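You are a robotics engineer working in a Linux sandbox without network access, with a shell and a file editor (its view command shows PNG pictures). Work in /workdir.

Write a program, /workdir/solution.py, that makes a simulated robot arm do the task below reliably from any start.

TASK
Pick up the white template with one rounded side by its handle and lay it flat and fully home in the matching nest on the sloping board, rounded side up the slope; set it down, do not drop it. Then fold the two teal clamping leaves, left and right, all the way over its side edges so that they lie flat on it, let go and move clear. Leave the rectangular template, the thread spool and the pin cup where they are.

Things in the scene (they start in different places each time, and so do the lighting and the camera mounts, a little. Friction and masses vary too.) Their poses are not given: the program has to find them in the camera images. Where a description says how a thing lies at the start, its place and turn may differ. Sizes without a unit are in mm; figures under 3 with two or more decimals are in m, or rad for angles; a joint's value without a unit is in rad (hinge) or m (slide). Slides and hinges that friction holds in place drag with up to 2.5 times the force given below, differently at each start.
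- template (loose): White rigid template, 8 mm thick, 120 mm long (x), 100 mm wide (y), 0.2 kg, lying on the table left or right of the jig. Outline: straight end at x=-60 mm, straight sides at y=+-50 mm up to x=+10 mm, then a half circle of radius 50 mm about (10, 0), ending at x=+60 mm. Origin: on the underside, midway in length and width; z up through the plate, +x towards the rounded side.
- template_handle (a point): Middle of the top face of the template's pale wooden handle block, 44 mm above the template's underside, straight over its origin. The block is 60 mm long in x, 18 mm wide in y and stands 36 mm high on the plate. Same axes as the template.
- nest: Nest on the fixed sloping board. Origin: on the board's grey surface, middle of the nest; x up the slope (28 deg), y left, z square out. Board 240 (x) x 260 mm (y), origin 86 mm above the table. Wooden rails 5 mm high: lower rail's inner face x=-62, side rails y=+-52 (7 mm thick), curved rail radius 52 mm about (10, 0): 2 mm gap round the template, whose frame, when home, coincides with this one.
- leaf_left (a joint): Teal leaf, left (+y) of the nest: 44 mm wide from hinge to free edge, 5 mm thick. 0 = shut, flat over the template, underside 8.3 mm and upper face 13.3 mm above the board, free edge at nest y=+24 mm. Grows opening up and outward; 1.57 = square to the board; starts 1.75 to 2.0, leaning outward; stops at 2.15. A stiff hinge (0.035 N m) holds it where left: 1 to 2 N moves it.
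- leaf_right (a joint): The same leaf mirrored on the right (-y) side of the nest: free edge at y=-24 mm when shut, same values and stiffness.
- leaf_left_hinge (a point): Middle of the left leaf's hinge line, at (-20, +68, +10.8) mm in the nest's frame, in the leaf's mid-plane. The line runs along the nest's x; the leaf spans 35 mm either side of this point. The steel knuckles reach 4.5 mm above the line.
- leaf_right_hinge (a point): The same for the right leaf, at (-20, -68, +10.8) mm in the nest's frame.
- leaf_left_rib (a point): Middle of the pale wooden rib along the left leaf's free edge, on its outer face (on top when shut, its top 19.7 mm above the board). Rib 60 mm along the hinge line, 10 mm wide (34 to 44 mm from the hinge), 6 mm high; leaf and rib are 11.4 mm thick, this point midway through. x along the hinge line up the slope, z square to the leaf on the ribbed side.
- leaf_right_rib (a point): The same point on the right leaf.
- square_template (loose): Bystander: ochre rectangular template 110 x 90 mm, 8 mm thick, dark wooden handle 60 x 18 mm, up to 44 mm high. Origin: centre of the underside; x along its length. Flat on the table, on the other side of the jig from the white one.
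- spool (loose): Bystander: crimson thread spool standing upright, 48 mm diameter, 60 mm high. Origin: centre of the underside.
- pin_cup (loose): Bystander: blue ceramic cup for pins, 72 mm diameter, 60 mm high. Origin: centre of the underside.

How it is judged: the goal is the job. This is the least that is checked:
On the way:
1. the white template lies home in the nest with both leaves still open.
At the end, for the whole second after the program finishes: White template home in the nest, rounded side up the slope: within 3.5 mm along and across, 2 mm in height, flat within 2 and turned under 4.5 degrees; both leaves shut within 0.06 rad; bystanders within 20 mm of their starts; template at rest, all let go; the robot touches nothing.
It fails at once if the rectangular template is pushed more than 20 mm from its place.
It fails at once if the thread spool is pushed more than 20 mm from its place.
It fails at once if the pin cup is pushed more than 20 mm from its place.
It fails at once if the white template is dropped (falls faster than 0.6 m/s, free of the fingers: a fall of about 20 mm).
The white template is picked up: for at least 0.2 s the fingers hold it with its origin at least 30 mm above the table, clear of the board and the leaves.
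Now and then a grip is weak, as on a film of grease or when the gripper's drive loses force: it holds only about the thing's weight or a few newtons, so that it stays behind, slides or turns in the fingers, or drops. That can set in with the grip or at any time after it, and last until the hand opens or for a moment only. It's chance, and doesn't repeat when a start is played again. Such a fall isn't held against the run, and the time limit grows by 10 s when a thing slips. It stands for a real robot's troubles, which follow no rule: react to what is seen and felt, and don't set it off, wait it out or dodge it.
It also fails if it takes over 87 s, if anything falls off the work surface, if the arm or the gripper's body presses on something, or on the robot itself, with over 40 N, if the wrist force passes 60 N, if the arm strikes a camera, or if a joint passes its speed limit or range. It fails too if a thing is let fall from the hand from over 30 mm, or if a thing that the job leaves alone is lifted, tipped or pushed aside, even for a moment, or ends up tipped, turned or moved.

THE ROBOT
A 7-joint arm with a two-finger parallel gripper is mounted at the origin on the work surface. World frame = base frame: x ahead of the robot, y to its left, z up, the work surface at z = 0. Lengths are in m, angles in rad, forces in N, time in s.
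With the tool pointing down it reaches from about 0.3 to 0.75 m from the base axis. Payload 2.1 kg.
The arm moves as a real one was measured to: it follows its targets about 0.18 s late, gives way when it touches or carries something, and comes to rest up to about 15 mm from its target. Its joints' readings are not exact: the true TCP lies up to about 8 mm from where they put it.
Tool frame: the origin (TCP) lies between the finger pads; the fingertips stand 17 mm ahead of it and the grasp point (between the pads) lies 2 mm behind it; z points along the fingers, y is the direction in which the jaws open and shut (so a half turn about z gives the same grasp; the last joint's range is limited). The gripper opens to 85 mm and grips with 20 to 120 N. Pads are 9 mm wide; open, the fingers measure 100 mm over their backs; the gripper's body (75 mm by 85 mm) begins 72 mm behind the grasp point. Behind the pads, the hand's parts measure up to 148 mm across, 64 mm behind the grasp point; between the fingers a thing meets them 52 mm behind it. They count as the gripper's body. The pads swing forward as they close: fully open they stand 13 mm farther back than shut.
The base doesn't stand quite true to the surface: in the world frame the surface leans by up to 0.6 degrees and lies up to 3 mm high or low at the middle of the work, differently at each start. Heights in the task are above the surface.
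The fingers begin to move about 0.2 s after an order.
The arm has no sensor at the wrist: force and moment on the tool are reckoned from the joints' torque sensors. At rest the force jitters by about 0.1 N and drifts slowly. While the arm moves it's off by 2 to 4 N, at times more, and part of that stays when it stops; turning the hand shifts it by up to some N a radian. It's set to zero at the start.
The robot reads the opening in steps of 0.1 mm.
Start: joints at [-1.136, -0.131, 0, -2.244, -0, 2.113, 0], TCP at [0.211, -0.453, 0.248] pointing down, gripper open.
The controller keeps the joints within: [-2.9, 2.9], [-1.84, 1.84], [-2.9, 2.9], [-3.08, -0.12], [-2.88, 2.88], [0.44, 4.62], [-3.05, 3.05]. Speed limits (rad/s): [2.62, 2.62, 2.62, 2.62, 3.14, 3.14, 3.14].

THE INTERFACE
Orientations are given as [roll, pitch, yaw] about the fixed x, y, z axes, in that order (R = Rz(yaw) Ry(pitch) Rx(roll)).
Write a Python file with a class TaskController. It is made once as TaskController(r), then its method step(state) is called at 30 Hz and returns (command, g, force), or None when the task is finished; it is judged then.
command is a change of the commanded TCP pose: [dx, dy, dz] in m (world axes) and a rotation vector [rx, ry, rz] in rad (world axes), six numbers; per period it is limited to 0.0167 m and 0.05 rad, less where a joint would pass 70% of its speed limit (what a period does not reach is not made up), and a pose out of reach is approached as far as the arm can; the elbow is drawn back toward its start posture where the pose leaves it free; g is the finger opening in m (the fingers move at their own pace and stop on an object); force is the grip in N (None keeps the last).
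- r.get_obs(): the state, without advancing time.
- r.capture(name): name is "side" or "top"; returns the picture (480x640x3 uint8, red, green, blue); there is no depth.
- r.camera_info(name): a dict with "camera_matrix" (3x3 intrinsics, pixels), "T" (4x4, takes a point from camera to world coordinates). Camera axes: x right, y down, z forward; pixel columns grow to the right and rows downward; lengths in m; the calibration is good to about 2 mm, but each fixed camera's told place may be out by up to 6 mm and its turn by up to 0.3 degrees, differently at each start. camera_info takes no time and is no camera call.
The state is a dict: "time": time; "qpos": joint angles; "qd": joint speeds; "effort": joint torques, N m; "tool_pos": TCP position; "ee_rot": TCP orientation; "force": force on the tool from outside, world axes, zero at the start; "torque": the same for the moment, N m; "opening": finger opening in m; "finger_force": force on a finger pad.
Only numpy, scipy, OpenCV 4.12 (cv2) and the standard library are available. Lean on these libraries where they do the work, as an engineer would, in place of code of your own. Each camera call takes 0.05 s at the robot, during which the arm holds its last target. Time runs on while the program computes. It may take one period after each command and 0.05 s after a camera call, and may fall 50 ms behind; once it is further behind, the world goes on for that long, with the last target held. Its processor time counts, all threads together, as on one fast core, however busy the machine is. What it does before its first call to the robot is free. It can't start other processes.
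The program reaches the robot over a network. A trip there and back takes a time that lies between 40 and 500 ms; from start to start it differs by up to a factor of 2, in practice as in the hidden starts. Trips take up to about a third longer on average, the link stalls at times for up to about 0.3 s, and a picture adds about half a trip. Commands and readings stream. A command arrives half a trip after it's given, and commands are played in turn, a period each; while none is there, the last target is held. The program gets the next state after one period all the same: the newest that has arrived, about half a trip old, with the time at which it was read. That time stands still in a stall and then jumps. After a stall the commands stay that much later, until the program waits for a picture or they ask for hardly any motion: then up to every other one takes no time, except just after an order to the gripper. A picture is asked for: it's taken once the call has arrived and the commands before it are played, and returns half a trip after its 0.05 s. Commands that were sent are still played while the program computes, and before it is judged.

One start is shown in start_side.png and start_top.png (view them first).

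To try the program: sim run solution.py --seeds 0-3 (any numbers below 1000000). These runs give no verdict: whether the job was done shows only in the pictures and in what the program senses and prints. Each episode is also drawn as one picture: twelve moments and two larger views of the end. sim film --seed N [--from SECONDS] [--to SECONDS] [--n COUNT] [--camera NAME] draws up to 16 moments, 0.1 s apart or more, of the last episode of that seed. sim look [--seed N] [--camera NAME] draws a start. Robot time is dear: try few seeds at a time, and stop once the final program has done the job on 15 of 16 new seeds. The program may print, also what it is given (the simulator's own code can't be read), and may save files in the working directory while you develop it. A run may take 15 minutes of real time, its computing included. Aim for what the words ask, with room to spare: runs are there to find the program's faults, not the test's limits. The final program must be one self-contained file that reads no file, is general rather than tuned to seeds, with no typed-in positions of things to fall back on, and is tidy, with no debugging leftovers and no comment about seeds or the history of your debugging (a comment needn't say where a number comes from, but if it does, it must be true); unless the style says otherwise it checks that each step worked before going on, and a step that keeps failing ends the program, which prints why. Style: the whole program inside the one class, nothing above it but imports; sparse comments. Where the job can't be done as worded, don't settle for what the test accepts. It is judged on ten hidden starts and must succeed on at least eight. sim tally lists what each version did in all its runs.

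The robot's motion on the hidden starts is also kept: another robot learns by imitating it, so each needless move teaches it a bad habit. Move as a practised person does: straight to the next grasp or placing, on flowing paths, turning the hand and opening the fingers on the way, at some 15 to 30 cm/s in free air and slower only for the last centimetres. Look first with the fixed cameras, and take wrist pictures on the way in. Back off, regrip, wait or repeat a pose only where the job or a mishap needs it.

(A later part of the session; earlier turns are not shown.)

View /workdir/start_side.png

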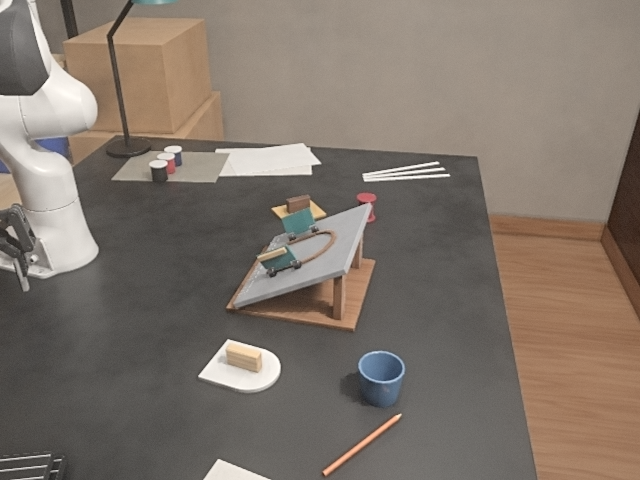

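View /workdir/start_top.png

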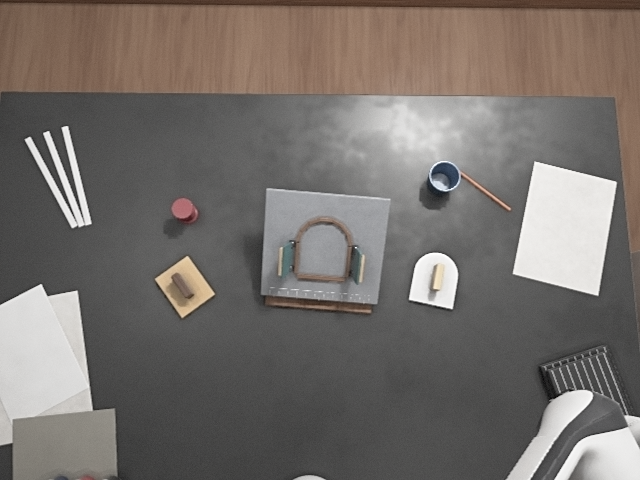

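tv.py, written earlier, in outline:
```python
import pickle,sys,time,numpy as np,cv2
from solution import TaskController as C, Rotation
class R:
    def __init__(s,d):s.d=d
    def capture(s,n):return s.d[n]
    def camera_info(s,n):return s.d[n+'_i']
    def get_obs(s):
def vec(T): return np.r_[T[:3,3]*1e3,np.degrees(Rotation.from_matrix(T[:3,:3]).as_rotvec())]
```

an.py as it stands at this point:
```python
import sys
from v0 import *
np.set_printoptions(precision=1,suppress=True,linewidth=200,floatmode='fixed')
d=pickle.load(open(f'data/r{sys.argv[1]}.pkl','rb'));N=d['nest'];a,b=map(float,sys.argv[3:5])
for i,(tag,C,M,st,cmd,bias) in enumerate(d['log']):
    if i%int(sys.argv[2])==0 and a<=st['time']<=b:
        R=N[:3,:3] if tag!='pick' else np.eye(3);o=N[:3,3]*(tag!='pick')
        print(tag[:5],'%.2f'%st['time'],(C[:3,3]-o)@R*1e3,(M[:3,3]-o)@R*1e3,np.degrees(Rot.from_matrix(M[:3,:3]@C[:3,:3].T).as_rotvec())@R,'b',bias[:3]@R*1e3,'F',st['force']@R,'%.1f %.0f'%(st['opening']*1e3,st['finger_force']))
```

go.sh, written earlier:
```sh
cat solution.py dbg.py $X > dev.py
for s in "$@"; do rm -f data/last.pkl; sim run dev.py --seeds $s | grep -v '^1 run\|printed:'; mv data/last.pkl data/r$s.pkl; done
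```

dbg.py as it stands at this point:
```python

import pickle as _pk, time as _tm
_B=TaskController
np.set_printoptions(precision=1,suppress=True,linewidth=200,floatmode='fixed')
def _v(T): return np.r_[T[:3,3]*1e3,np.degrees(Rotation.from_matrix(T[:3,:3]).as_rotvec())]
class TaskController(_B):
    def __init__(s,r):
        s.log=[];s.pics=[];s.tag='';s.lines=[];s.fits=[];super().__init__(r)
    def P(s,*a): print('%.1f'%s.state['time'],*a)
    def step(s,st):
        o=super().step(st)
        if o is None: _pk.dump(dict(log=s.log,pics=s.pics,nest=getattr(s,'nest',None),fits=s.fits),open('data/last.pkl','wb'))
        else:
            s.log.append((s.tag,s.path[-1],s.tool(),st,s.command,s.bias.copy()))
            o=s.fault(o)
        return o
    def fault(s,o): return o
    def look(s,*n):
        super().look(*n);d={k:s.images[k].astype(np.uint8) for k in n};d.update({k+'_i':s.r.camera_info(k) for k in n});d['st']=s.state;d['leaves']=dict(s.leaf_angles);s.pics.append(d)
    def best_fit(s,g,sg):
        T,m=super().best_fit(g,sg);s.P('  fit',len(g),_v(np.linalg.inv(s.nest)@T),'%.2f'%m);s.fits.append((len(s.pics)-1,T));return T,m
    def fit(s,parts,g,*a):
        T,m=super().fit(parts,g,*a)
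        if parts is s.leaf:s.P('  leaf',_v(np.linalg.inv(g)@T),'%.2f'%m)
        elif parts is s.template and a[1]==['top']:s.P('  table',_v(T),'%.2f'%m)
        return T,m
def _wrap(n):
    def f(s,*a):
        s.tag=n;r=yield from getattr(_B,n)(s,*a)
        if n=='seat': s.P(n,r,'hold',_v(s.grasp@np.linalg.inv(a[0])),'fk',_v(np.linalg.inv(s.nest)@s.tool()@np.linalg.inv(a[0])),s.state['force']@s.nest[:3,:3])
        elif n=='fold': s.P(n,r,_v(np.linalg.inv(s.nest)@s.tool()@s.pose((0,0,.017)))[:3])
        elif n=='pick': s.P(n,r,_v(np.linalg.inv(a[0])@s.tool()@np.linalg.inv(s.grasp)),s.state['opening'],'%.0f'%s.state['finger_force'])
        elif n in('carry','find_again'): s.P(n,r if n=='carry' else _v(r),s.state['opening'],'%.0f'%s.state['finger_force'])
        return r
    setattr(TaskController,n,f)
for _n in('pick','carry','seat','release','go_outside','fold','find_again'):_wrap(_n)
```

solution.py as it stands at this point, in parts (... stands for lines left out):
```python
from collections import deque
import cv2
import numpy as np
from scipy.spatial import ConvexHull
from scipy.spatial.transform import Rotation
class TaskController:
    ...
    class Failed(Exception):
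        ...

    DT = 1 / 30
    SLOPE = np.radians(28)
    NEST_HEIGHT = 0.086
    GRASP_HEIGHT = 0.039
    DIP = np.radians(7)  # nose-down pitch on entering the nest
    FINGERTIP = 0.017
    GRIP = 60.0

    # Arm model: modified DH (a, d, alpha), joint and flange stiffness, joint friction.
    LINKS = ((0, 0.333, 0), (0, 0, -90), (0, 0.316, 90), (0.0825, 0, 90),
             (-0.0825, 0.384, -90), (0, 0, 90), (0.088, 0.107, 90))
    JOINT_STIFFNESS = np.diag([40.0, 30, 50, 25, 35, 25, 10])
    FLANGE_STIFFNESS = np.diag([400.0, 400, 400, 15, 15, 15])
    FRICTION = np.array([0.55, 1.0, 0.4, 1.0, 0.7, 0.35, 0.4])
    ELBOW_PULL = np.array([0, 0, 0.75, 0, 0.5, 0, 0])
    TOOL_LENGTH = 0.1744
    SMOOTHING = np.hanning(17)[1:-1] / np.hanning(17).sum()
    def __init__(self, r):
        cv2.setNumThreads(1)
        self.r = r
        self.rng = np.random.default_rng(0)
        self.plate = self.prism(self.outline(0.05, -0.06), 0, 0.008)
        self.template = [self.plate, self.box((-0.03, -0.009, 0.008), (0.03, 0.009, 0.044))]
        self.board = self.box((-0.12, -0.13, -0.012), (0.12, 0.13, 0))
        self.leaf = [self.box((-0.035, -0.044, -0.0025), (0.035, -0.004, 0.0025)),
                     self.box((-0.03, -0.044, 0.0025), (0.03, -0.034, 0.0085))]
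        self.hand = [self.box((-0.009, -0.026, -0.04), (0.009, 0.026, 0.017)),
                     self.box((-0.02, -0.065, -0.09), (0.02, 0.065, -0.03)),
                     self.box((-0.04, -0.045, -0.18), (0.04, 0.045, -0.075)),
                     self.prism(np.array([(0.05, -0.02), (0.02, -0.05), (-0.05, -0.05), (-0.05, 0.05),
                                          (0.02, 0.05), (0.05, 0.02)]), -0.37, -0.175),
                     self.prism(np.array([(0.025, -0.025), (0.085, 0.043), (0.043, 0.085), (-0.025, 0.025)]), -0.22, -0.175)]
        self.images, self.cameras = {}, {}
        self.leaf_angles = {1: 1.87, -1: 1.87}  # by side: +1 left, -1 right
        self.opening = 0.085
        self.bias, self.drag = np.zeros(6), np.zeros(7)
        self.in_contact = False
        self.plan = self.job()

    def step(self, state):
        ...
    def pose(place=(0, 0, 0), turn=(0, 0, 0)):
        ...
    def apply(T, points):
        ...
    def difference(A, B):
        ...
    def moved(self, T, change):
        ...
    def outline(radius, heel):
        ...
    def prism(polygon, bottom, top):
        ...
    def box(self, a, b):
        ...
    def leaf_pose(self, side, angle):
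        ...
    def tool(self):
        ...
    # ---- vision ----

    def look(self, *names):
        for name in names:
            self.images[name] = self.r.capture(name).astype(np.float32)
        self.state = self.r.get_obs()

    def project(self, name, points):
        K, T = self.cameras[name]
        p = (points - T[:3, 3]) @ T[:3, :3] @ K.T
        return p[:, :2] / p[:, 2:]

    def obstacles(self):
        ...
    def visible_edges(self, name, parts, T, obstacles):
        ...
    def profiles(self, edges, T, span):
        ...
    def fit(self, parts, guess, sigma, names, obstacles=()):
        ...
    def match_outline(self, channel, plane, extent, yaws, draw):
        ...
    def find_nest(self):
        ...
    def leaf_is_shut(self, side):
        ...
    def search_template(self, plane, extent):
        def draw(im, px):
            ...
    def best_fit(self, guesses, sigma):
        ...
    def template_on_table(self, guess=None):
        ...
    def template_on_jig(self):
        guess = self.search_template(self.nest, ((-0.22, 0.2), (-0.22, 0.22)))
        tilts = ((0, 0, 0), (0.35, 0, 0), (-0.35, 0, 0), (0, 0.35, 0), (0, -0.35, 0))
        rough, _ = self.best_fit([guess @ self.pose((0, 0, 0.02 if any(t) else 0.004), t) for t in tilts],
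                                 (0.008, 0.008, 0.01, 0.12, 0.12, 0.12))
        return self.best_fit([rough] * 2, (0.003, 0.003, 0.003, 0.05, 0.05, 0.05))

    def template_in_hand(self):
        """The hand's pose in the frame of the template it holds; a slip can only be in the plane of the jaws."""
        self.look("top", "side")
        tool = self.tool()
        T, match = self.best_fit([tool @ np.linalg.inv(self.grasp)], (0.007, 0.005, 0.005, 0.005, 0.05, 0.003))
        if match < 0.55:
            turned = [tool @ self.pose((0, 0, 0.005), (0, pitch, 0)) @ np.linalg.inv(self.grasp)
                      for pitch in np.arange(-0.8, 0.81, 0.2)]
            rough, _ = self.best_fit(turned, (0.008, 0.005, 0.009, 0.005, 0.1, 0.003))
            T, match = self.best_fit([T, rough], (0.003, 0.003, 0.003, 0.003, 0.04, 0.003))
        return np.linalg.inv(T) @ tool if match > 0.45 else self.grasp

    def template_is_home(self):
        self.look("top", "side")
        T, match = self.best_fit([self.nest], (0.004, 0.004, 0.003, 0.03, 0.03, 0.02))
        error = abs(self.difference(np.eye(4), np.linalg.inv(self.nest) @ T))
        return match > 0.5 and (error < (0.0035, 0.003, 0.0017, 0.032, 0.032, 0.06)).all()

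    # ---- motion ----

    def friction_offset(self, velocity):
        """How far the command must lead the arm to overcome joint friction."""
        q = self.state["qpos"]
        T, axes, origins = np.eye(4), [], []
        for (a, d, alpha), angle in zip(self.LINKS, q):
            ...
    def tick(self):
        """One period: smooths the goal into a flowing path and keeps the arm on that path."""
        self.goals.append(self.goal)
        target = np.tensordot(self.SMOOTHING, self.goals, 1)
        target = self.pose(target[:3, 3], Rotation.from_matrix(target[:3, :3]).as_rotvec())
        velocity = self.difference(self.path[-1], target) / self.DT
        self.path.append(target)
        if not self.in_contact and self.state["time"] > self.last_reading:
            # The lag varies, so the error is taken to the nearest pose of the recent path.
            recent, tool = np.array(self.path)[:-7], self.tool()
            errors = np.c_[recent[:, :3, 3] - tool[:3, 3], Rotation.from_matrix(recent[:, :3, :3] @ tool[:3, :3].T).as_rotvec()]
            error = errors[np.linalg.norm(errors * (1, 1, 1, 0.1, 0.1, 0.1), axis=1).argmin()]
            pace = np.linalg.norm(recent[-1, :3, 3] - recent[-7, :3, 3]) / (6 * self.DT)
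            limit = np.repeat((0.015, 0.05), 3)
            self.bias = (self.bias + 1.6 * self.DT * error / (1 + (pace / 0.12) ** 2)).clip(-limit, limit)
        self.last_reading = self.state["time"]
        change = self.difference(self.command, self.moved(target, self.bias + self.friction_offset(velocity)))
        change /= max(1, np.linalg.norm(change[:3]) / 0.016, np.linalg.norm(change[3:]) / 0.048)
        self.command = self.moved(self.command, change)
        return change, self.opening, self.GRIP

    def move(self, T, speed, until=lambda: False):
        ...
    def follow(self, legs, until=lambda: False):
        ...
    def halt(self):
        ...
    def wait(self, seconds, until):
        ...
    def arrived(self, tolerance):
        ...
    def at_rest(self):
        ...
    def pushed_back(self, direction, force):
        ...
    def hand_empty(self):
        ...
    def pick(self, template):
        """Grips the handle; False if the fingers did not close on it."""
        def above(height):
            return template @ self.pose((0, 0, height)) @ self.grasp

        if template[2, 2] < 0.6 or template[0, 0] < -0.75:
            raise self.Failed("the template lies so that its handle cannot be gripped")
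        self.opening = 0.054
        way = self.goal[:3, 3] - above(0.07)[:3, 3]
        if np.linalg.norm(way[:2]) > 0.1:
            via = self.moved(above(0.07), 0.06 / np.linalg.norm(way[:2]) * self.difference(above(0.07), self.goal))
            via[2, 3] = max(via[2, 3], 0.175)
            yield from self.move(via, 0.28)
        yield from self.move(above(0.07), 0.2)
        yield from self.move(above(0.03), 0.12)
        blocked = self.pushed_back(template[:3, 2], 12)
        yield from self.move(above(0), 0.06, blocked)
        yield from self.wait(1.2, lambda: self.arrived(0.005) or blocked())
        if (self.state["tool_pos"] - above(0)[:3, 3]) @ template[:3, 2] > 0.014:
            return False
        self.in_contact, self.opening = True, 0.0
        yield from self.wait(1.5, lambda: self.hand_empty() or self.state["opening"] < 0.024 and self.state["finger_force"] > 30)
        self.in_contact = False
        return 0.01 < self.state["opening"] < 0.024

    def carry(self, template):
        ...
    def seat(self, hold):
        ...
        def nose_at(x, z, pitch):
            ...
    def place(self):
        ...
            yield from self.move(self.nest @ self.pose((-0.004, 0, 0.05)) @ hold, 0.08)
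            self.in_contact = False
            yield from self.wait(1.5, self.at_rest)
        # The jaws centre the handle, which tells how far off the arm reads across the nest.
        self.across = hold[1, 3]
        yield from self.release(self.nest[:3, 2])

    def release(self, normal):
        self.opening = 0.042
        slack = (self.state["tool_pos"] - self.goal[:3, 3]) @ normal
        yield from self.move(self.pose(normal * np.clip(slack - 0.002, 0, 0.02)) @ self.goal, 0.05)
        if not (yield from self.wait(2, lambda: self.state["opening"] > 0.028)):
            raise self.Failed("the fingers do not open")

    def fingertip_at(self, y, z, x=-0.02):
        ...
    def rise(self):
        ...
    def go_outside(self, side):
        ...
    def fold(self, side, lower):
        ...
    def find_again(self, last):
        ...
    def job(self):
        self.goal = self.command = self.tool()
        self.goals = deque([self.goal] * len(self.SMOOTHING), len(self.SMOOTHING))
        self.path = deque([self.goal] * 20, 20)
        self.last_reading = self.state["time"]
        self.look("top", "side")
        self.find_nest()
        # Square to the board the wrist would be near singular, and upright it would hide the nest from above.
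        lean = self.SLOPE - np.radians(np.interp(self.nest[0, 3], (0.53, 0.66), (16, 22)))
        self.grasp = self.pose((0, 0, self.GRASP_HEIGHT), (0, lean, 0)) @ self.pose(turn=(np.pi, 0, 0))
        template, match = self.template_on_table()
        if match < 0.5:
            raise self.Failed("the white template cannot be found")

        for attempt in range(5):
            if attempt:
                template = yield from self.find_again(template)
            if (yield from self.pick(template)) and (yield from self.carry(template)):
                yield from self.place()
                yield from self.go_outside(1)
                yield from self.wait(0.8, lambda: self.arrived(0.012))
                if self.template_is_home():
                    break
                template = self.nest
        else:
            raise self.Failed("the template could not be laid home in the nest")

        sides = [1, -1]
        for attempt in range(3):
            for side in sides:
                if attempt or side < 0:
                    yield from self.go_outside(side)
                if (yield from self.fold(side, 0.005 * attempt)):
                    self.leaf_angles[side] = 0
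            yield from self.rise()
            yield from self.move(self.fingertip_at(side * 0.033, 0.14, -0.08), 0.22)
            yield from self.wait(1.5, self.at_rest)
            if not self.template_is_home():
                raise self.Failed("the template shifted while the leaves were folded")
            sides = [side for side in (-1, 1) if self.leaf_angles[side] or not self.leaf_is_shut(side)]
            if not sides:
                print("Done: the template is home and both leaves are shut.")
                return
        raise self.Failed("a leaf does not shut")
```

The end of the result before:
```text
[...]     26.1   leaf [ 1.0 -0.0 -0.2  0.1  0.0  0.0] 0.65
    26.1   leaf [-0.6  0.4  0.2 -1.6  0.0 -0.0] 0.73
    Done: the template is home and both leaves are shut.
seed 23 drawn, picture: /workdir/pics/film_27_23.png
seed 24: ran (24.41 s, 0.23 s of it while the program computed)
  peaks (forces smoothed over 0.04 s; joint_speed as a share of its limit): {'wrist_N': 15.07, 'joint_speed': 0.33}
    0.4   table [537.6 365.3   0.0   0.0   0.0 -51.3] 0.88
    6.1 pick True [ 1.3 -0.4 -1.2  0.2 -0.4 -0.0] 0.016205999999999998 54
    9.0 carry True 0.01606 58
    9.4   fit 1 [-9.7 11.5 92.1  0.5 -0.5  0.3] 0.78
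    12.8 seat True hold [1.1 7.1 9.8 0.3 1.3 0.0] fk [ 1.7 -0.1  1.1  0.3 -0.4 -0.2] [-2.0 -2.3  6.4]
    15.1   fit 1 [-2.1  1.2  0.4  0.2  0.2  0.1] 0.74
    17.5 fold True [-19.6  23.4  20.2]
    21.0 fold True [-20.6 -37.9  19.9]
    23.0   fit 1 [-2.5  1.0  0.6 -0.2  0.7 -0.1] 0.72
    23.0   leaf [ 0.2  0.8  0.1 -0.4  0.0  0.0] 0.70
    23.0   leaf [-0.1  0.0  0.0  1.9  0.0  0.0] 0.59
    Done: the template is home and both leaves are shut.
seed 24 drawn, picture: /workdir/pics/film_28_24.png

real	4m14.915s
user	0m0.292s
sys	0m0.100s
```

```bash
cd /workdir; cat > f_drop.py <<'E'
def _fault(s,o):
    y=abs((np.linalg.inv(s.nest)@s.path[-1])[1,3])
    if s.tag=='carry' and y<DROP_Y and not hasattr(s,'k'): s.k=0
    if hasattr(s,'k') and s.k<7: s.k+=1; return o[0],0.026,o[2]
    return o
TaskController.fault=_fault
E
cat > f_turn.py <<'E'
_pick=TaskController.pick
def _p(s,T):
    g=s.grasp
    if not hasattr(s,'k'): s.k=1; s.grasp=g@s.pose((0,0,-0.006),(0,TURN,0))
    r=yield from _pick(s,T); s.grasp=g; return r
TaskController.pick=_p
E
echo "DROP_Y=0.24" > p.py; X="p.py f_drop.py" bash go.sh 10
echo "DROP_Y=0.09" > p.py; X="p.py f_drop.py" bash go.sh 11
echo "DROP_Y=0.003" > p.py; X="p.py f_drop.py" bash go.sh 4
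echo "TURN=0.45" > p.py; X="p.py f_turn.py" bash go.sh 7
```

```text
seed 10: ran (30.12 s, 0.19 s of it while the program computed)
  peaks (forces smoothed over 0.04 s; joint_speed as a share of its limit): {'wrist_N': 14.83, 'joint_speed': 0.35}
    0.3   table [467.3 311.7   0.2   0.0  -0.0  36.6] 0.86
    5.4 pick True [-1.4 -2.0 -2.1 -0.6  0.0 -0.2] 0.01606 59
    7.1 carry False 0.006278 0
    8.0   table [470.0 313.5   0.2   0.0  -0.0  36.6] 0.14
    10.1   table [562.7 239.0   0.1  -0.0   0.0  27.0] 0.92
    10.1 find_again [562.7 239.0   0.1  -0.0   0.0  27.0] 0.05402 0
    13.2 pick True [-2.6  1.4 -1.1  0.5 -0.1 -0.3] 0.015914 61
    15.7 carry True 0.015914 60
    16.0   fit 1 [-13.3  -2.9  87.1   0.0  -1.4   1.4] 0.74
    18.8 seat True hold [-0.2 -2.7  5.6 -0.1  0.4 -0.0] fk [ 3.1 -1.8  1.6 -0.1  0.1  0.1] [-2.4 -3.7  5.6]
    21.1   fit 1 [-2.1  1.1 -0.5  0.8 -0.1 -0.6] 0.72
    23.4 fold True [-17.7  33.5  22.8]
    26.7 fold True [-22.8 -28.8  22.5]
    28.7   fit 1 [-2.3  1.6  0.2  0.1  0.7  0.1] 0.71
    28.7   leaf [ 0.0  0.2  0.2 -0.3 -0.0 -0.0] 0.65
    28.7   leaf [ 0.1  0.5  0.2 -0.9 -0.0  0.0] 0.73
    Done: the template is home and both leaves are shut.
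seed 10 drawn, picture: /workdir/pics/film_29_10.png
seed 11: ran (11.53 s, 0.43 s of it while the program computed)
  peaks (forces smoothed over 0.04 s; joint_speed as a share of its limit): {'wrist_N': 3.85, 'joint_speed': 0.33}
    0.4   table [ 466.9 -322.4    0.1    0.0   -0.0  -33.4] 0.82
    3.7 pick True [-1.5 -0.2 -1.1 -0.3 -0.1 -0.2] 0.015476 61
    6.0 carry False 0.00511 0
    7.8   table [ 461.7 -324.4    0.1    0.0   -0.0  -35.0] 0.01
    9.9   table [ 680.3 -152.5   -0.0   -0.0    0.0  164.6] 0.35
    9.9   fit 5 [ 66.0 -83.2  11.5 -21.9  -6.6  -2.2] 0.33
    9.9   fit 2 [ 66.3 -83.0  11.7 -21.8  -6.7  -1.7] 0.33
    Stopped: the template was lost and cannot be found again
seed 11 drawn, picture: /workdir/pics/film_30_11.png
seed 4: ran (16.5 s, 0.75 s of it while the program computed)
  peaks (forces smoothed over 0.04 s; joint_speed as a share of its limit): {'wrist_N': 4.05, 'joint_speed': 0.27}
    0.3   table [526.1 317.1   0.0   0.0  -0.0 -23.5] 0.90
    5.5 pick True [ 0.1 -3.0 -1.6 -0.3 -0.4 -0.2] 0.015914 60
    8.1 carry True 0.025988 0
    8.5   fit 1 [-15.9   4.8  76.3   0.6  -2.6  -0.1] 0.12
    8.5   fit 9 [ 27.5   3.5  71.8   0.5 -27.0  -0.3] 0.22
    8.5   fit 2 [ 26.2   1.7  70.9   0.5 -26.7  -0.3] 0.24
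    8.5 seat False hold [-0.0 -0.0 -0.0  0.0  0.0  0.0] fk [-7.4  5.5 87.2  0.6 -2.2 -0.1] [ 2.0  1.7 -2.0]
    10.7   fit 1 [-3.9 -0.3 -6.1  0.8  2.0 -0.3] 0.46
    12.8   fit 3 [-1.2 -4.3 -0.5 -0.7  7.6  0.5] 0.43
    14.8   table [ 676.2 -135.2   -0.0   -0.0    0.0  167.3] 0.18
    14.8   fit 5 [ 72.6 -75.2   5.0 -16.4 -18.6 -84.0] 0.33
    14.8   fit 2 [ 72.3 -75.4   4.8 -16.9 -18.8 -83.3] 0.31
    Stopped: the template was lost and cannot be found again
seed 4 drawn, picture: /workdir/pics/film_31_4.png
seed 7: ran (31.08 s, 1.42 s of it while the program computed)
  peaks (forces smoothed over 0.04 s; joint_speed as a share of its limit): {'wrist_N': 26.77, 'joint_speed': 0.69}
    0.3   table [519.2 359.2   0.1   0.0  -0.0  40.9] 0.90
    5.7 pick True [-0.1 -0.5 -2.0 -0.1 -0.0 -0.0] 0.015622 62
    8.6 carry True 0.015622 61
    9.0   fit 1 [-32.1   0.1  74.3   0.3   2.3   1.0] 0.33
    9.0   fit 9 [-28.1  -0.3  84.8   0.1  24.6   1.0] 0.74
    9.0   fit 2 [-28.1  -0.4  84.8   0.0  24.6   1.0] 0.74
    12.0 seat False hold [-14.5  -3.9   3.1  -0.0  25.9  -0.1] fk [-6.9  4.0 20.6  0.5 21.1 -0.0] [-4.0 -0.0 13.7]
    14.6   fit 1 [  1.6   2.7  47.7  -0.5 -15.3  -1.2] 0.45
    14.6   fit 9 [-6.5  3.3 40.1 -0.3  5.4 -1.3] 0.79
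    14.6   fit 2 [-6.5  3.3 40.1 -0.3  5.3 -1.3] 0.77
    17.9 seat False hold [-12.6  -1.8   2.2  -0.0  25.4  -0.0] fk [-5.7  2.6 12.3 -0.3 13.7  2.3] [-5.1 -0.9 16.5]
    20.5   fit 1 [ -3.9  -0.4  45.3   0.5 -21.8  -0.1] 0.49
    20.5   fit 9 [-12.3  -0.4  43.2   0.5  -0.2  -0.0] 0.80
    20.5   fit 2 [-12.3  -0.4  43.1   0.5  -0.3  -0.0] 0.78
    22.4 seat False hold [-16.2  -4.3   4.0  -0.0  25.5  -0.0] fk [-21.5   5.2  27.2   1.4  27.5   0.5] [-7.1 -2.3 27.0]
    24.4   fit 1 [-10.8  -1.9  -5.5   0.5   1.5  -0.3] 0.42
    27.2   fit 3 [-10.7  -1.5  -5.8   0.8   2.7   0.0] 0.40
    29.4   table [440.1 119.0   0.0  -0.0   0.0  48.1] 0.27
    29.4   fit 5 [  61.9  -89.9    9.2   -6.6  -46.7 -169.9] 0.33
    29.4   fit 2 [  61.8  -87.2    8.6   -6.2  -40.9 -171.7] 0.35
    Stopped: the template was lost and cannot be found again
seed 7 drawn, picture: /workdir/pics/film_32_7.png
```

```bash
cd /workdir; cat > lv.py <<'E'
from tv import *
ims=[]
for s in sys.argv[1:]:
    d=pickle.load(open(f'data/r{s}.pkl','rb'));P=d['pics'];c=C(R(P[0]));c.look('top','side');c.find_nest();c.r=R(P[-1]);c.look('top','side')
    ims.append(np.vstack([show(c,n,[],c.nest[:3,3],3,100) for n in('top','side')]))
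cv2.imwrite('z.png',np.hstack(ims))
E
python lv.py 11 4 7; python an.py 7 4 9 13
```

View /workdir/z.png

```text
seat 9.30 [ -9.4   0.1 123.1] [-14.6   3.4 121.0] [0.3 0.8 1.0] b [-1.1  4.1  3.0] F [-2.2 -0.1 -1.7] 15.6 61
seat 9.43 [ -8.5   0.9 116.8] [-14.5   3.4 121.0] [ 0.3 -0.2  1.0] b [-0.2  4.0  3.7] F [-2.2 -0.0 -1.6] 15.6 61
seat 9.57 [ -6.5   2.4 103.6] [-14.5   3.1 121.0] [ 0.3 -2.2  0.9] b [0.9 3.3 4.1] F [-2.4  0.4 -1.4] 15.6 61
seat 9.70 [-5.0  3.6 90.1] [-14.4   2.9 119.5] [ 0.1 -3.5  0.4] b [2.0 2.8 4.2] F [-2.3 -0.5  0.4] 15.6 61
seat 9.83 [-4.5  3.9 79.8] [-13.6   4.1 112.7] [-0.0 -2.6 -0.3] b [2.8 2.5 4.2] F [-2.4 -0.4  0.5] 15.6 61
seat 9.97 [-4.5  3.9 70.9] [-10.5   5.6 100.9] [-0.1 -1.2 -0.6] b [3.4 2.1 4.2] F [-1.2  0.9  0.7] 15.6 61
seat 10.10 [-4.4  3.9 63.3] [-8.4  5.3 87.4] [-0.3 -0.4 -0.7] b [3.9 1.8 4.1] F [-2.7  1.1  0.4] 15.6 61
seat 10.23 [-4.1  3.9 57.3] [-7.3  4.7 75.8] [-0.3 -0.1 -0.6] b [4.4 1.6 4.1] F [-2.9  1.2 -1.4] 15.6 61
seat 10.37 [-3.7  3.9 52.1] [-6.8  4.5 66.7] [-0.3 -0.1 -0.5] b [4.4 1.6 4.1] F [-2.3  0.2 -0.5] 15.6 61
seat 10.50 [-2.5  3.9 47.6] [-5.6  4.9 63.8] [-0.2 -0.1 -0.5] b [4.4 1.6 4.1] F [-4.7  0.8  9.5] 15.6 62
seat 10.63 [-0.3  3.9 44.9] [-4.0  5.3 63.8] [-0.1 -0.2 -0.4] b [4.4 1.6 4.1] F [-5.2  0.3 10.0] 15.6 62
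seat 10.77 [ 2.8  3.9 44.0] [-3.3  5.5 63.7] [-0.1 -0.2 -0.4] b [4.4 1.6 4.1] F [-5.8 -0.0 12.1] 15.6 62
seat 10.90 [ 5.7  3.9 43.9] [-1.4  5.9 63.6] [ 0.0 -0.2 -0.4] b [4.4 1.6 4.1] F [-5.8  0.4 13.2] 15.6 62
seat 11.03 [ 7.1  3.9 43.1] [ 1.5  6.4 63.5] [ 0.1  0.2 -0.4] b [4.4 1.6 4.1] F [-6.0  1.3 12.8] 15.6 62
seat 11.17 [ 6.2  3.9 41.6] [ 4.6  6.7 63.4] [ 0.1  1.4 -0.4] b [4.4 1.6 4.1] F [-5.3  0.4 13.0] 15.6 62
seat 11.30 [ 4.4  3.9 39.8] [ 5.9  7.1 63.3] [ 0.1  2.7 -0.4] b [4.4 1.6 4.1] F [-5.3  0.0 12.4] 15.6 62
seat 11.43 [ 2.6  3.9 37.9] [ 8.6  7.5 62.5] [ 0.3  3.1 -0.3] b [4.4 1.6 4.1] F [-4.6 -0.9 12.9] 15.6 62
seat 11.57 [ 0.7  3.9 36.1] [ 8.5  7.5 60.9] [ 0.3  2.8 -0.1] b [4.4 1.6 4.1] F [-5.5 -1.5 17.3] 15.6 63
seat 11.70 [-1.3  3.9 34.6] [ 7.0  7.6 59.5] [ 0.2  1.7 -0.0] b [4.4 1.6 4.1] F [-5.2 -1.1 18.5] 15.6 63
seat 11.83 [-2.4  3.9 33.8] [ 5.4  7.7 58.3] [ 0.3  0.2 -0.0] b [4.4 1.6 4.1] F [-5.4 -0.6 17.2] 15.6 63
seat 11.97 [-2.7  3.9 33.6] [ 4.5  7.6 57.6] [ 0.5 -0.8 -0.1] b [4.4 1.6 4.1] F [-4.0 -0.0 13.7] 15.6 62
seat 12.10 [-2.8  3.9 34.7] [ 4.1  7.6 57.2] [ 0.7 -0.7 -0.2] b [4.4 1.6 4.1] F [-3.9 -0.7 14.9] 15.6 62
seat 12.23 [-3.1  3.9 40.0] [ 4.0  7.5 57.2] [ 0.7  1.3 -0.2] b [4.4 1.6 4.1] F [-3.7 -0.6 14.6] 15.6 62
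seat 12.37 [-3.8  3.9 49.3] [ 3.9  7.5 57.2] [ 0.7  4.7 -0.2] b [4.4 1.6 4.1] F [-3.4 -0.1 11.5] 15.6 62
seat 12.50 [-4.6  3.9 59.8] [ 3.6  6.8 57.0] [0.3 7.2 0.3] b [4.4 1.6 4.1] F [-1.5  0.8  1.0] 15.6 61
seat 12.63 [-5.4  3.9 70.3] [ 1.4  3.2 56.0] [-0.5  8.8  0.8] b [4.4 1.6 4.1] F [-1.3  2.3 -1.0] 15.6 61
seat 12.77 [-6.1  3.9 80.2] [-3.9  1.8 58.8] [-0.7 10.4  1.6] b [4.0 1.9 3.8] F [-0.8  1.8 -0.7] 15.6 61
seat 12.90 [-6.6  3.9 86.7] [-12.8   3.5  63.9] [-0.5 11.4  3.4] b [4.7 2.1 3.6] F [-1.8  0.7 -0.8] 15.6 61
```

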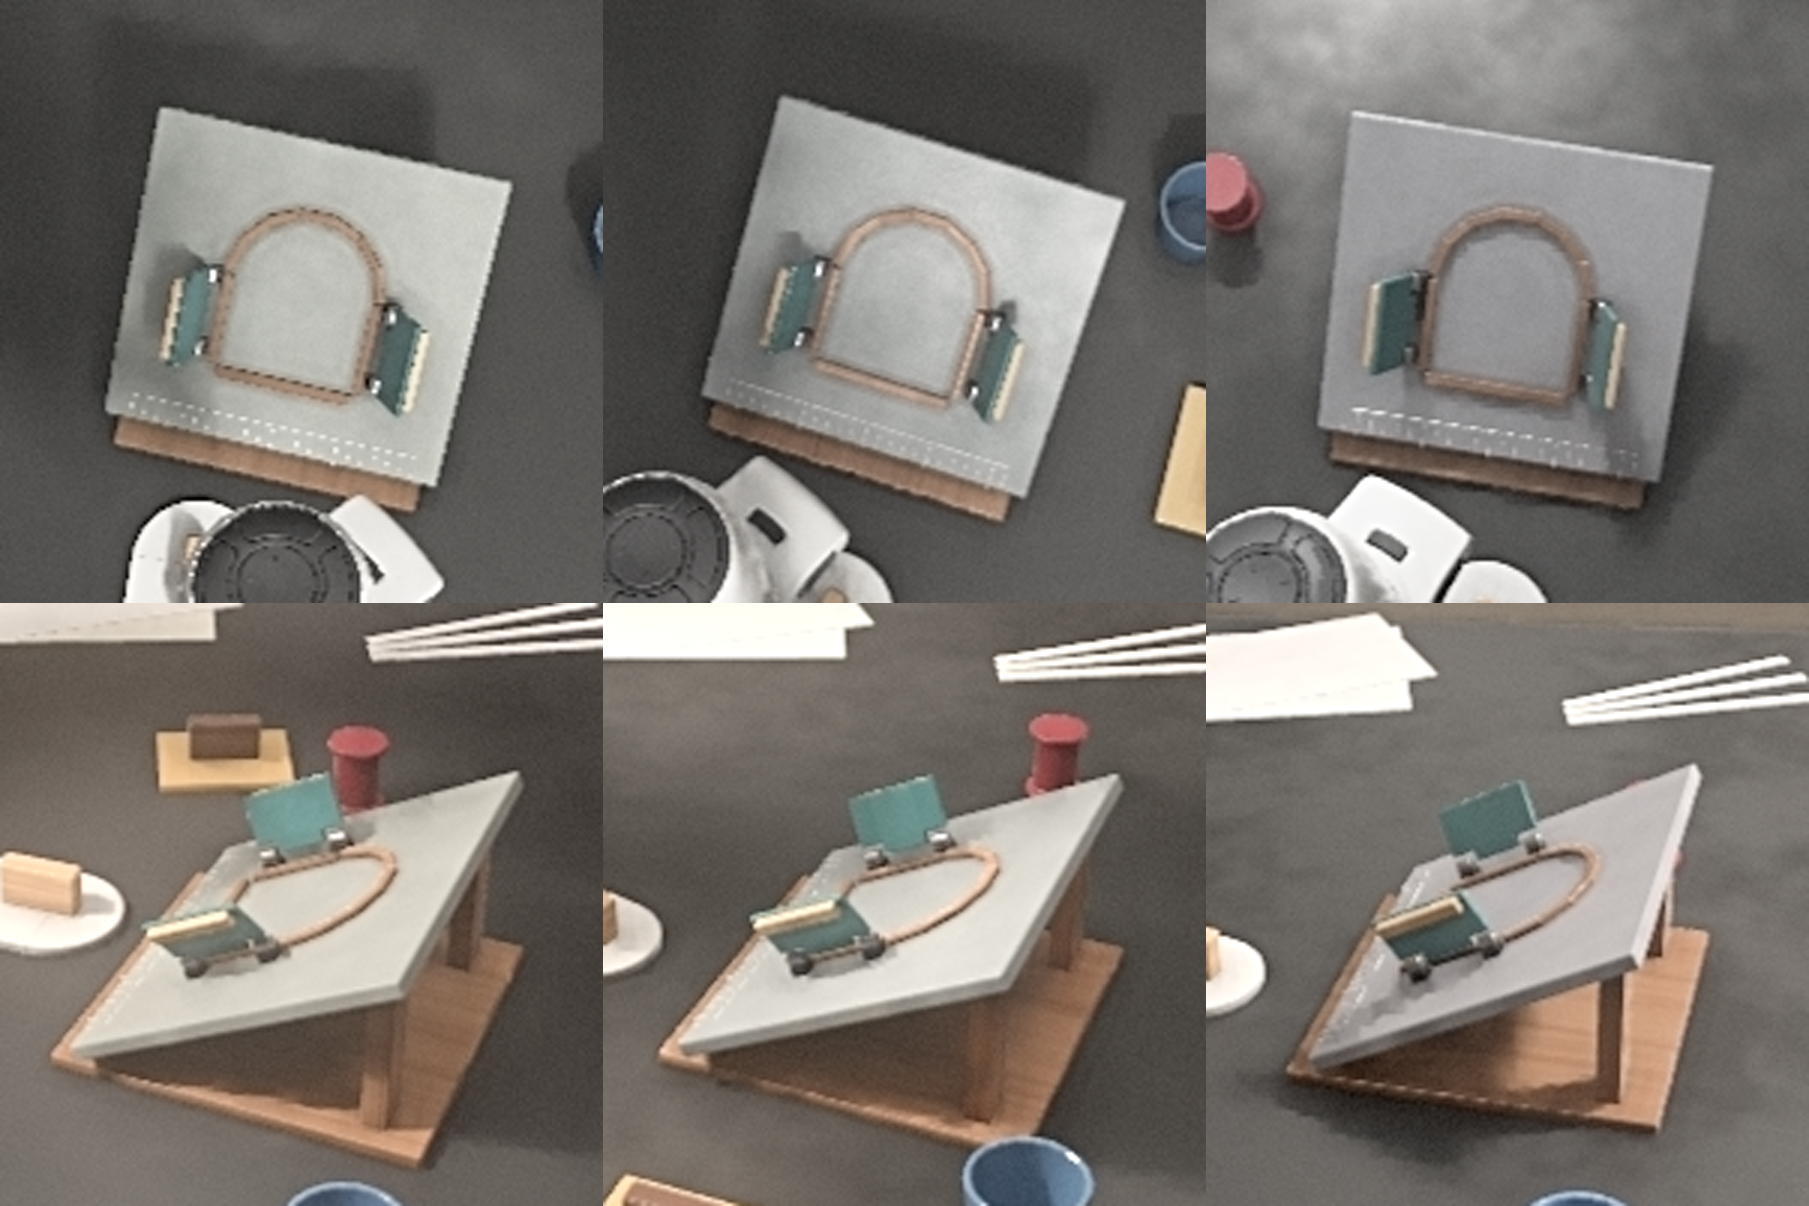

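```bash
cd /workdir; python - <<'E'
s=open('solution.py').read()
def rep(a,b):
    global s
    assert a in s,a
    s=s.replace(a,b)
def block(a,b,t):
    global s
    i=s.index(a);j=s.index(b,i) if b else len(s);s=s[:i]+t+s[j:]
rep("    GRIP = 60.0\n","    FIRM, LIGHT = 60.0, 20.0\n")
rep("self.images, self.cameras = {}, {}","self.images, self.cameras, self.tool_seen = {}, {}, {}")
rep("        self.opening = 0.085\n","        self.opening, self.grip = 0.085, self.FIRM\n        self.across = 0.0\n")
rep("self.opening, self.GRIP","self.opening, self.grip")
block("    def look(","    def project(",'''    def look(self):
        for name in ("top", "side"):
            self.images[name] = self.r.capture(name).astype(np.float32)
            self.state = self.r.get_obs()
            self.tool_seen[name] = self.tool()

''')
s=s.replace('self.look("top", "side")','self.look()')
block("    def template_in_hand(","    # ---- motion",'''    def template_anywhere(self, last):
        if last[2, 3] < 0.02:
            found = self.template_on_table(last)
        else:
            found = self.best_fit([last] * 2, (0.006, 0.006, 0.005, 0.08, 0.08, 0.06))
        for search in (self.template_on_table, self.template_on_jig):
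            if found[1] < 0.7:
                found = max(found, search(), key=lambda result: result[1])
        return found

    def template_in_hand(self):
        """The hand's pose in the frame of the template it holds; a slip can only be in the plane of the jaws."""
        self.look()
        tool, (K, camera) = self.tool(), self.cameras["top"]
        self.cameras["top"] = K, tool @ np.linalg.inv(self.tool_seen["top"]) @ camera  # the arm settles between pictures
        T, match = self.best_fit([tool @ np.linalg.inv(self.grasp)], (0.007, 0.005, 0.005, 0.005, 0.05, 0.003))
        if match < 0.6:
            turned = [tool @ self.pose((0, 0, 0.004), (0, pitch, 0)) @ np.linalg.inv(self.grasp)
                      for pitch in np.arange(-0.8, 0.81, 0.2)]
            rough, _ = self.best_fit(turned, (0.008, 0.005, 0.009, 0.005, 0.1, 0.003))
            T, match = self.best_fit([T, rough], (0.003, 0.003, 0.003, 0.003, 0.04, 0.003))
        self.cameras["top"] = K, camera
        return np.linalg.inv(T) @ tool if match > 0.45 else self.grasp

    def is_home(self, template):
        error = abs(self.difference(np.eye(4), np.linalg.inv(self.nest) @ template))
        return (error < (0.0035, 0.003, 0.0018, 0.034, 0.034, 0.06)).all()

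    def seen_home(self):
        self.look()
        for _ in range(2):
            template, match = self.best_fit([self.nest], (0.004, 0.004, 0.003, 0.02, 0.02, 0.02))
            if match > 0.52 and self.is_home(template):
                return True
        return False

''')
rep("""        self.in_contact, self.opening = True, 0.0
""","""        self.in_contact, self.opening, self.grip = True, 0.0, self.FIRM
""")
rep("""        return 0.01 < self.state["opening"] < 0.024""","""        return 0.01 < self.state["opening"] < 0.024 and self.state["finger_force"] > 15""")
block("    def seat(","    def release(",'''    def nose_at(self, hold, x, z, pitch):
        """The hand's pose for a place of the template's nose; it makes up for a slip only as far as the wrist allows."""
        T = self.nest @ self.pose((x, 0, z), (0, pitch, 0)) @ self.pose((-0.06, 0, 0)) @ hold
        slip = self.difference(self.grasp, hold)[4]
        return self.moved(T, np.r_[0, 0, 0, (np.clip(slip, -0.07, 0.25) - slip) * self.nest[:3, 1]])

    def seat(self, hold):
        """Nose down into the nest, forward until the curved rail centres it, then heel down; True if it sank home."""
        def legs(*stops):
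            return [(self.nose_at(hold, x, z, pitch), speed) for x, z, pitch, speed in stops]

        normal, dip = self.nest[:3, 2], self.DIP
        if not -0.1 < self.difference(self.grasp, hold)[4] < 0.28:
            self.grip = self.LIGHT  # lets the board turn a slipped template back
        jammed = self.pushed_back(normal, 22)
        yield from self.follow(legs((0.053, 0.04, dip, 0.12), (0.053, 0.018, dip, 0.07), (0.054, 0.002, dip, 0.04)),
                               lambda: jammed() or self.hand_empty())
        if self.hand_empty():
            return False
        pressed = self.pushed_back(normal, 7)
        self.in_contact = True
        yield from self.follow(legs((0.057, -0.002, dip, 0.03), (0.066, -0.002, dip, 0.025),
                                    (0.063, -0.003, 0, 0.02), (0.06, -0.005, 0, 0.02)), jammed)
        yield from self.wait(0.4, jammed)
        yield from self.follow(legs((0.06, -0.025, 0, 0.02)), pressed)
        return (self.state["tool_pos"] - self.nose_at(hold, 0.06, 0, 0)[:3, 3]) @ normal < 0.0028

    def place(self):
        """Sets the template down in the nest and lets go of it; False if it was lost before that."""
        for attempt in range(3):
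            hold = self.template_in_hand()
            self.across = hold[1, 3]  # the jaws centre the handle, so this is the arm's own error across the nest
            seated = yield from self.seat(hold)
            if self.hand_empty():
                return False
            if seated or attempt == 2:
                break
            yield from self.move(self.nose_at(hold, 0.055, 0.055, 0), 0.08)
            self.in_contact = False
            yield from self.wait(1.5, self.at_rest)
        yield from self.release(self.nest[:3, 2])
        return True

''')
rep("""        self.opening = 0.042
""","""        self.opening, self.grip = 0.042, self.FIRM
""")
block("        self.look()\n        if last[2, 3] < 0.02:\n            template, match","    def job(",'''        self.look()
        template, match = self.template_anywhere(last)
        if match < 0.7:
            aside = np.copysign(1.0, clear[1, 3] - (template[1, 3] if match > 0.55 else 0))
            yield from self.follow([(self.pose((0, 0, max(0.2 - clear[2, 3], 0))) @ clear, 0.2),
                                    (self.pose(turn=(0, 0, aside)) @ self.pose((0.45, 0, 0.21)) @ self.grasp, 0.28)])
            yield from self.wait(1.5, self.at_rest)
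            self.look()
            template, match = self.template_anywhere(last)
        if match < 0.55:
            raise self.Failed("the template was lost and cannot be found again")
        return template

    def lay_template(self, template):
        for _ in range(4):
            if (yield from self.pick(template)) and (yield from self.carry(template)):
                template = self.nest
                if (yield from self.place()):
                    yield from self.go_outside(1)
                    yield from self.wait(0.8, lambda: self.arrived(0.012))
                    if self.seen_home():
                        return
            template = yield from self.find_again(template)
            if self.is_home(template):
                yield from self.go_outside(1)
                return
        raise self.Failed("the template could not be laid home in the nest")

    def fold_leaves(self):
        sides = [1, -1]
        for attempt in range(3):
            for side in sides:
                if attempt or side < 0:
                    yield from self.go_outside(side)
                if (yield from self.fold(side, 0.005 * attempt)):
                    self.leaf_angles[side] = 0
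            yield from self.rise()
            yield from self.move(self.fingertip_at(sides[-1] * 0.033, 0.14, -0.08), 0.22)
            yield from self.wait(1.5, self.at_rest)
            if not self.seen_home():
                raise self.Failed("the template is no longer seen home in the nest")
            sides = [side for side in (-1, 1) if self.leaf_angles[side] or not self.leaf_is_shut(side)]
            if not sides:
                return
        raise self.Failed("a leaf does not shut")

''')
block("\n        for attempt in range(5):",None,'''        yield from self.lay_template(template)
        yield from self.fold_leaves()
        print("Done: the template is home and both leaves are shut.")
''')
open('solution.py','w').write(s)
for f in('tv.py','pv.py','lv.py'):
    t=open(f).read().replace("look('top','side')","look()");open(f,'w').write(t)
t=open('dbg.py').read().replace("def look(s,*n):\n        super().look(*n);","def look(s):\n        super().look();n=('top','side');");open('dbg.py','w').write(t)
E
cat > tl.py <<'E'
from tv import *
for s in (6,1,3,5,8,10,20,21,22,23,24):
    d=pickle.load(open(f'data/r{s}.pkl','rb'));P=d['pics'];c=C(R(P[0]));c.look();c.find_nest();c.r=R(P[-1]);c.look()
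    others=[(p,c.nest) for p in c.template]+[(p,c.tool()) for p in c.hand]
    for sg in(.15,.03):
      o=[]
      for side in(1,-1):
        for k in range(3):
            g=c.leaf_pose(side,0);T,m=c.fit(c.leaf,g,(.001,.0005,.0005,sg,.003,.003),c.cameras,others);o.append('%5.1f/%.2f'%(vec(np.linalg.inv(g)@T)[3],m))
      print(s,sg,*o)
E
OMP_NUM_THREADS=1 python tl.py
echo "DROP_Y=0.09" > p.py; X="p.py f_drop.py" bash go.sh 11
echo "TURN=0.45" > p.py; X="p.py f_turn.py" bash go.sh 7
```

```text
6 0.15 -22.3/0.64 -22.5/0.58 -22.2/0.65   0.2/0.64   0.1/0.64   0.1/0.63
6 0.03  -2.0/0.49  -2.7/0.51  -2.5/0.51  -0.0/0.69  -0.0/0.70   0.1/0.65
1 0.15  -0.1/0.74  -0.1/0.75  -0.0/0.75  -0.0/0.71  -0.1/0.70  -0.0/0.69
1 0.03  -0.1/0.74  -0.0/0.74  -0.1/0.75  -0.0/0.71  -0.0/0.70  -0.1/0.70
3 0.15  -0.1/0.79  -0.3/0.78  -0.4/0.78  -0.3/0.61  -0.3/0.61  -0.2/0.61
3 0.03  -0.2/0.79  -0.2/0.78  -0.1/0.79  -0.2/0.61  -0.2/0.61  -0.1/0.62
5 0.15   0.7/0.77   0.8/0.78   0.8/0.78   0.1/0.73   0.1/0.73   0.1/0.73
5 0.03   0.3/0.79   0.4/0.78   0.4/0.79   0.1/0.71   0.0/0.71   0.1/0.72
8 0.15  -0.4/0.81  -0.4/0.81  -0.4/0.81  -0.2/0.71  -0.2/0.72  -0.2/0.70
8 0.03  -0.3/0.81  -0.3/0.81  -0.3/0.81  -0.1/0.71  -0.1/0.70  -0.2/0.70
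10 0.15  -1.0/0.73  -0.8/0.72  -1.0/0.72  -0.3/0.65  -0.2/0.65  -0.2/0.64
10 0.03  -0.4/0.73  -0.5/0.74  -0.4/0.73  -0.2/0.69  -0.1/0.69  -0.1/0.65
20 0.15  -0.1/0.69  -0.2/0.71   0.0/0.69   0.2/0.65   0.2/0.65   0.2/0.63
20 0.03  -0.1/0.70  -0.0/0.68  -0.0/0.69   0.2/0.64   0.2/0.65   0.1/0.65
21 0.15  -0.4/0.80  -0.4/0.79  -0.2/0.80  -0.8/0.77  -0.7/0.78  -0.7/0.78
21 0.03  -0.2/0.80  -0.2/0.80  -0.1/0.80  -0.6/0.78  -0.5/0.77  -0.5/0.76
22 0.15   5.8/0.67   5.8/0.67   5.8/0.67  -0.2/0.76  -0.3/0.73  -0.2/0.75
22 0.03  -0.4/0.76  -0.3/0.78  -0.3/0.76  -0.1/0.73  -0.1/0.72  -0.1/0.74
23 0.15  -1.7/0.74  -1.6/0.73  -1.3/0.74   0.1/0.65   0.1/0.65   0.1/0.65
23 0.03  -0.7/0.74  -0.7/0.72  -0.7/0.72   0.0/0.65   0.0/0.65   0.1/0.65
24 0.15   2.8/0.57   1.8/0.59   0.5/0.75  -0.4/0.70  -0.4/0.70  -0.5/0.71
24 0.03   0.1/0.74   0.2/0.75   0.2/0.75  -0.3/0.71  -0.3/0.70  -0.3/0.70
seed 11: ran (32.92 s, 0.52 s of it while the program computed)
  peaks (forces smoothed over 0.04 s; joint_speed as a share of its limit): {'wrist_N': 15.61, 'joint_speed': 0.29}
    0.4   table [ 466.9 -322.4    0.1    0.0   -0.0  -33.4] 0.82
    3.7 pick True [-1.5 -0.2 -1.1 -0.3 -0.1 -0.2] 0.015476 61
    6.0 carry False 0.00511 0
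    7.8   table [ 472.9 -326.2    0.2    0.0   -0.0  -34.4] 0.02
    7.8   table [ 351.1  -21.2   -0.0   -0.0    0.0 -169.1] 0.32
    7.8   fit 5 [-70.3 -67.2  26.1 -24.2 -22.8  90.1] 0.60
    7.8   fit 2 [-68.2 -66.9  27.3 -24.2 -22.7  90.0] 0.60
    11.8   table [ 470.4 -320.6    0.1    0.0   -0.0  -36.4] 0.02
    11.8   table [414.7  37.1   0.1   0.0   0.0  -9.3] 0.88
    11.8 find_again [414.7  37.1   0.1   0.0   0.0  -9.3] 0.05402 0
    15.4 pick True [ 0.7 -0.9 -0.2 -0.3  0.0  0.2] 0.01533 60
    17.5 carry True 0.01533 60
    17.9   fit 1 [-8.5 -1.7 87.6  0.4 -1.4  0.4] 0.75
    20.8 seat True hold [ 2.9 -3.4  3.5  0.1  0.5  0.0] fk [ 3.2  0.1  0.9  0.0 -0.2 -0.0] [-0.9 -1.0  7.5]
    23.1   fit 1 [-2.1  0.0  0.2  0.9  0.2 -0.1] 0.77
    25.7 fold True [-17.6  29.7  16.1]
    29.4 fold True [-24.4 -21.1  16.0]
    31.5   fit 1 [-2.0 -0.2 -0.3  0.8 -0.0  0.1] 0.81
    31.5   leaf [ 0.4  0.4 -0.1  0.0  0.0  0.0] 0.73
    31.5   leaf [-0.1  0.3 -0.1  1.9  0.0 -0.0] 0.74
    Done: the template is home and both leaves are shut.
seed 11 drawn, picture: /workdir/pics/film_33_11.png
seed 7: ran (27.38 s, 0.17 s of it while the program computed)
  peaks (forces smoothed over 0.04 s; joint_speed as a share of its limit): {'wrist_N': 14.9, 'joint_speed': 0.46}
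    0.3   table [519.2 359.2   0.1   0.0  -0.0  40.9] 0.90
    5.6 pick True [-0.1 -0.5 -2.0 -0.1 -0.0 -0.0] 0.015622 62
    6.7 carry False 0.0073 0
    7.7   table [518.6 356.4   0.1   0.0  -0.0  40.0] 0.91
    7.7 find_again [518.6 356.4   0.1   0.0  -0.0  40.0] 0.05402 0
    9.5 pick True [ 0.9  0.0 -2.7  0.0  0.1  0.0] 0.01606 59
    12.1 carry True 0.01606 59
    12.4   fit 1 [-16.5  -4.3  91.5   0.3  -2.0   0.7] 0.73
    15.8 seat True hold [-1.1 -3.5  7.4 -0.1 -0.3 -0.0] fk [ 3.4 -0.5  1.8  0.1 -0.5 -0.1] [-2.0 -2.1  7.6]
    18.1   fit 1 [-2.4  1.7  0.1  0.3  0.0 -0.0] 0.76
    20.6 fold True [-18.1  43.3  18.5]
    24.0 fold True [-22.9 -30.3  24.0]
    25.9   fit 1 [-2.3  1.8  0.4  0.5  0.1 -0.4] 0.69
    25.9   leaf [ 0.8  0.3  0.1 -0.1 -0.0  0.0] 0.62
    25.9   leaf [-0.8  0.5  0.2 -1.4 -0.0 -0.0] 0.75
    Done: the template is home and both leaves are shut.
seed 7 drawn, picture: /workdir/pics/film_34_7.png
```

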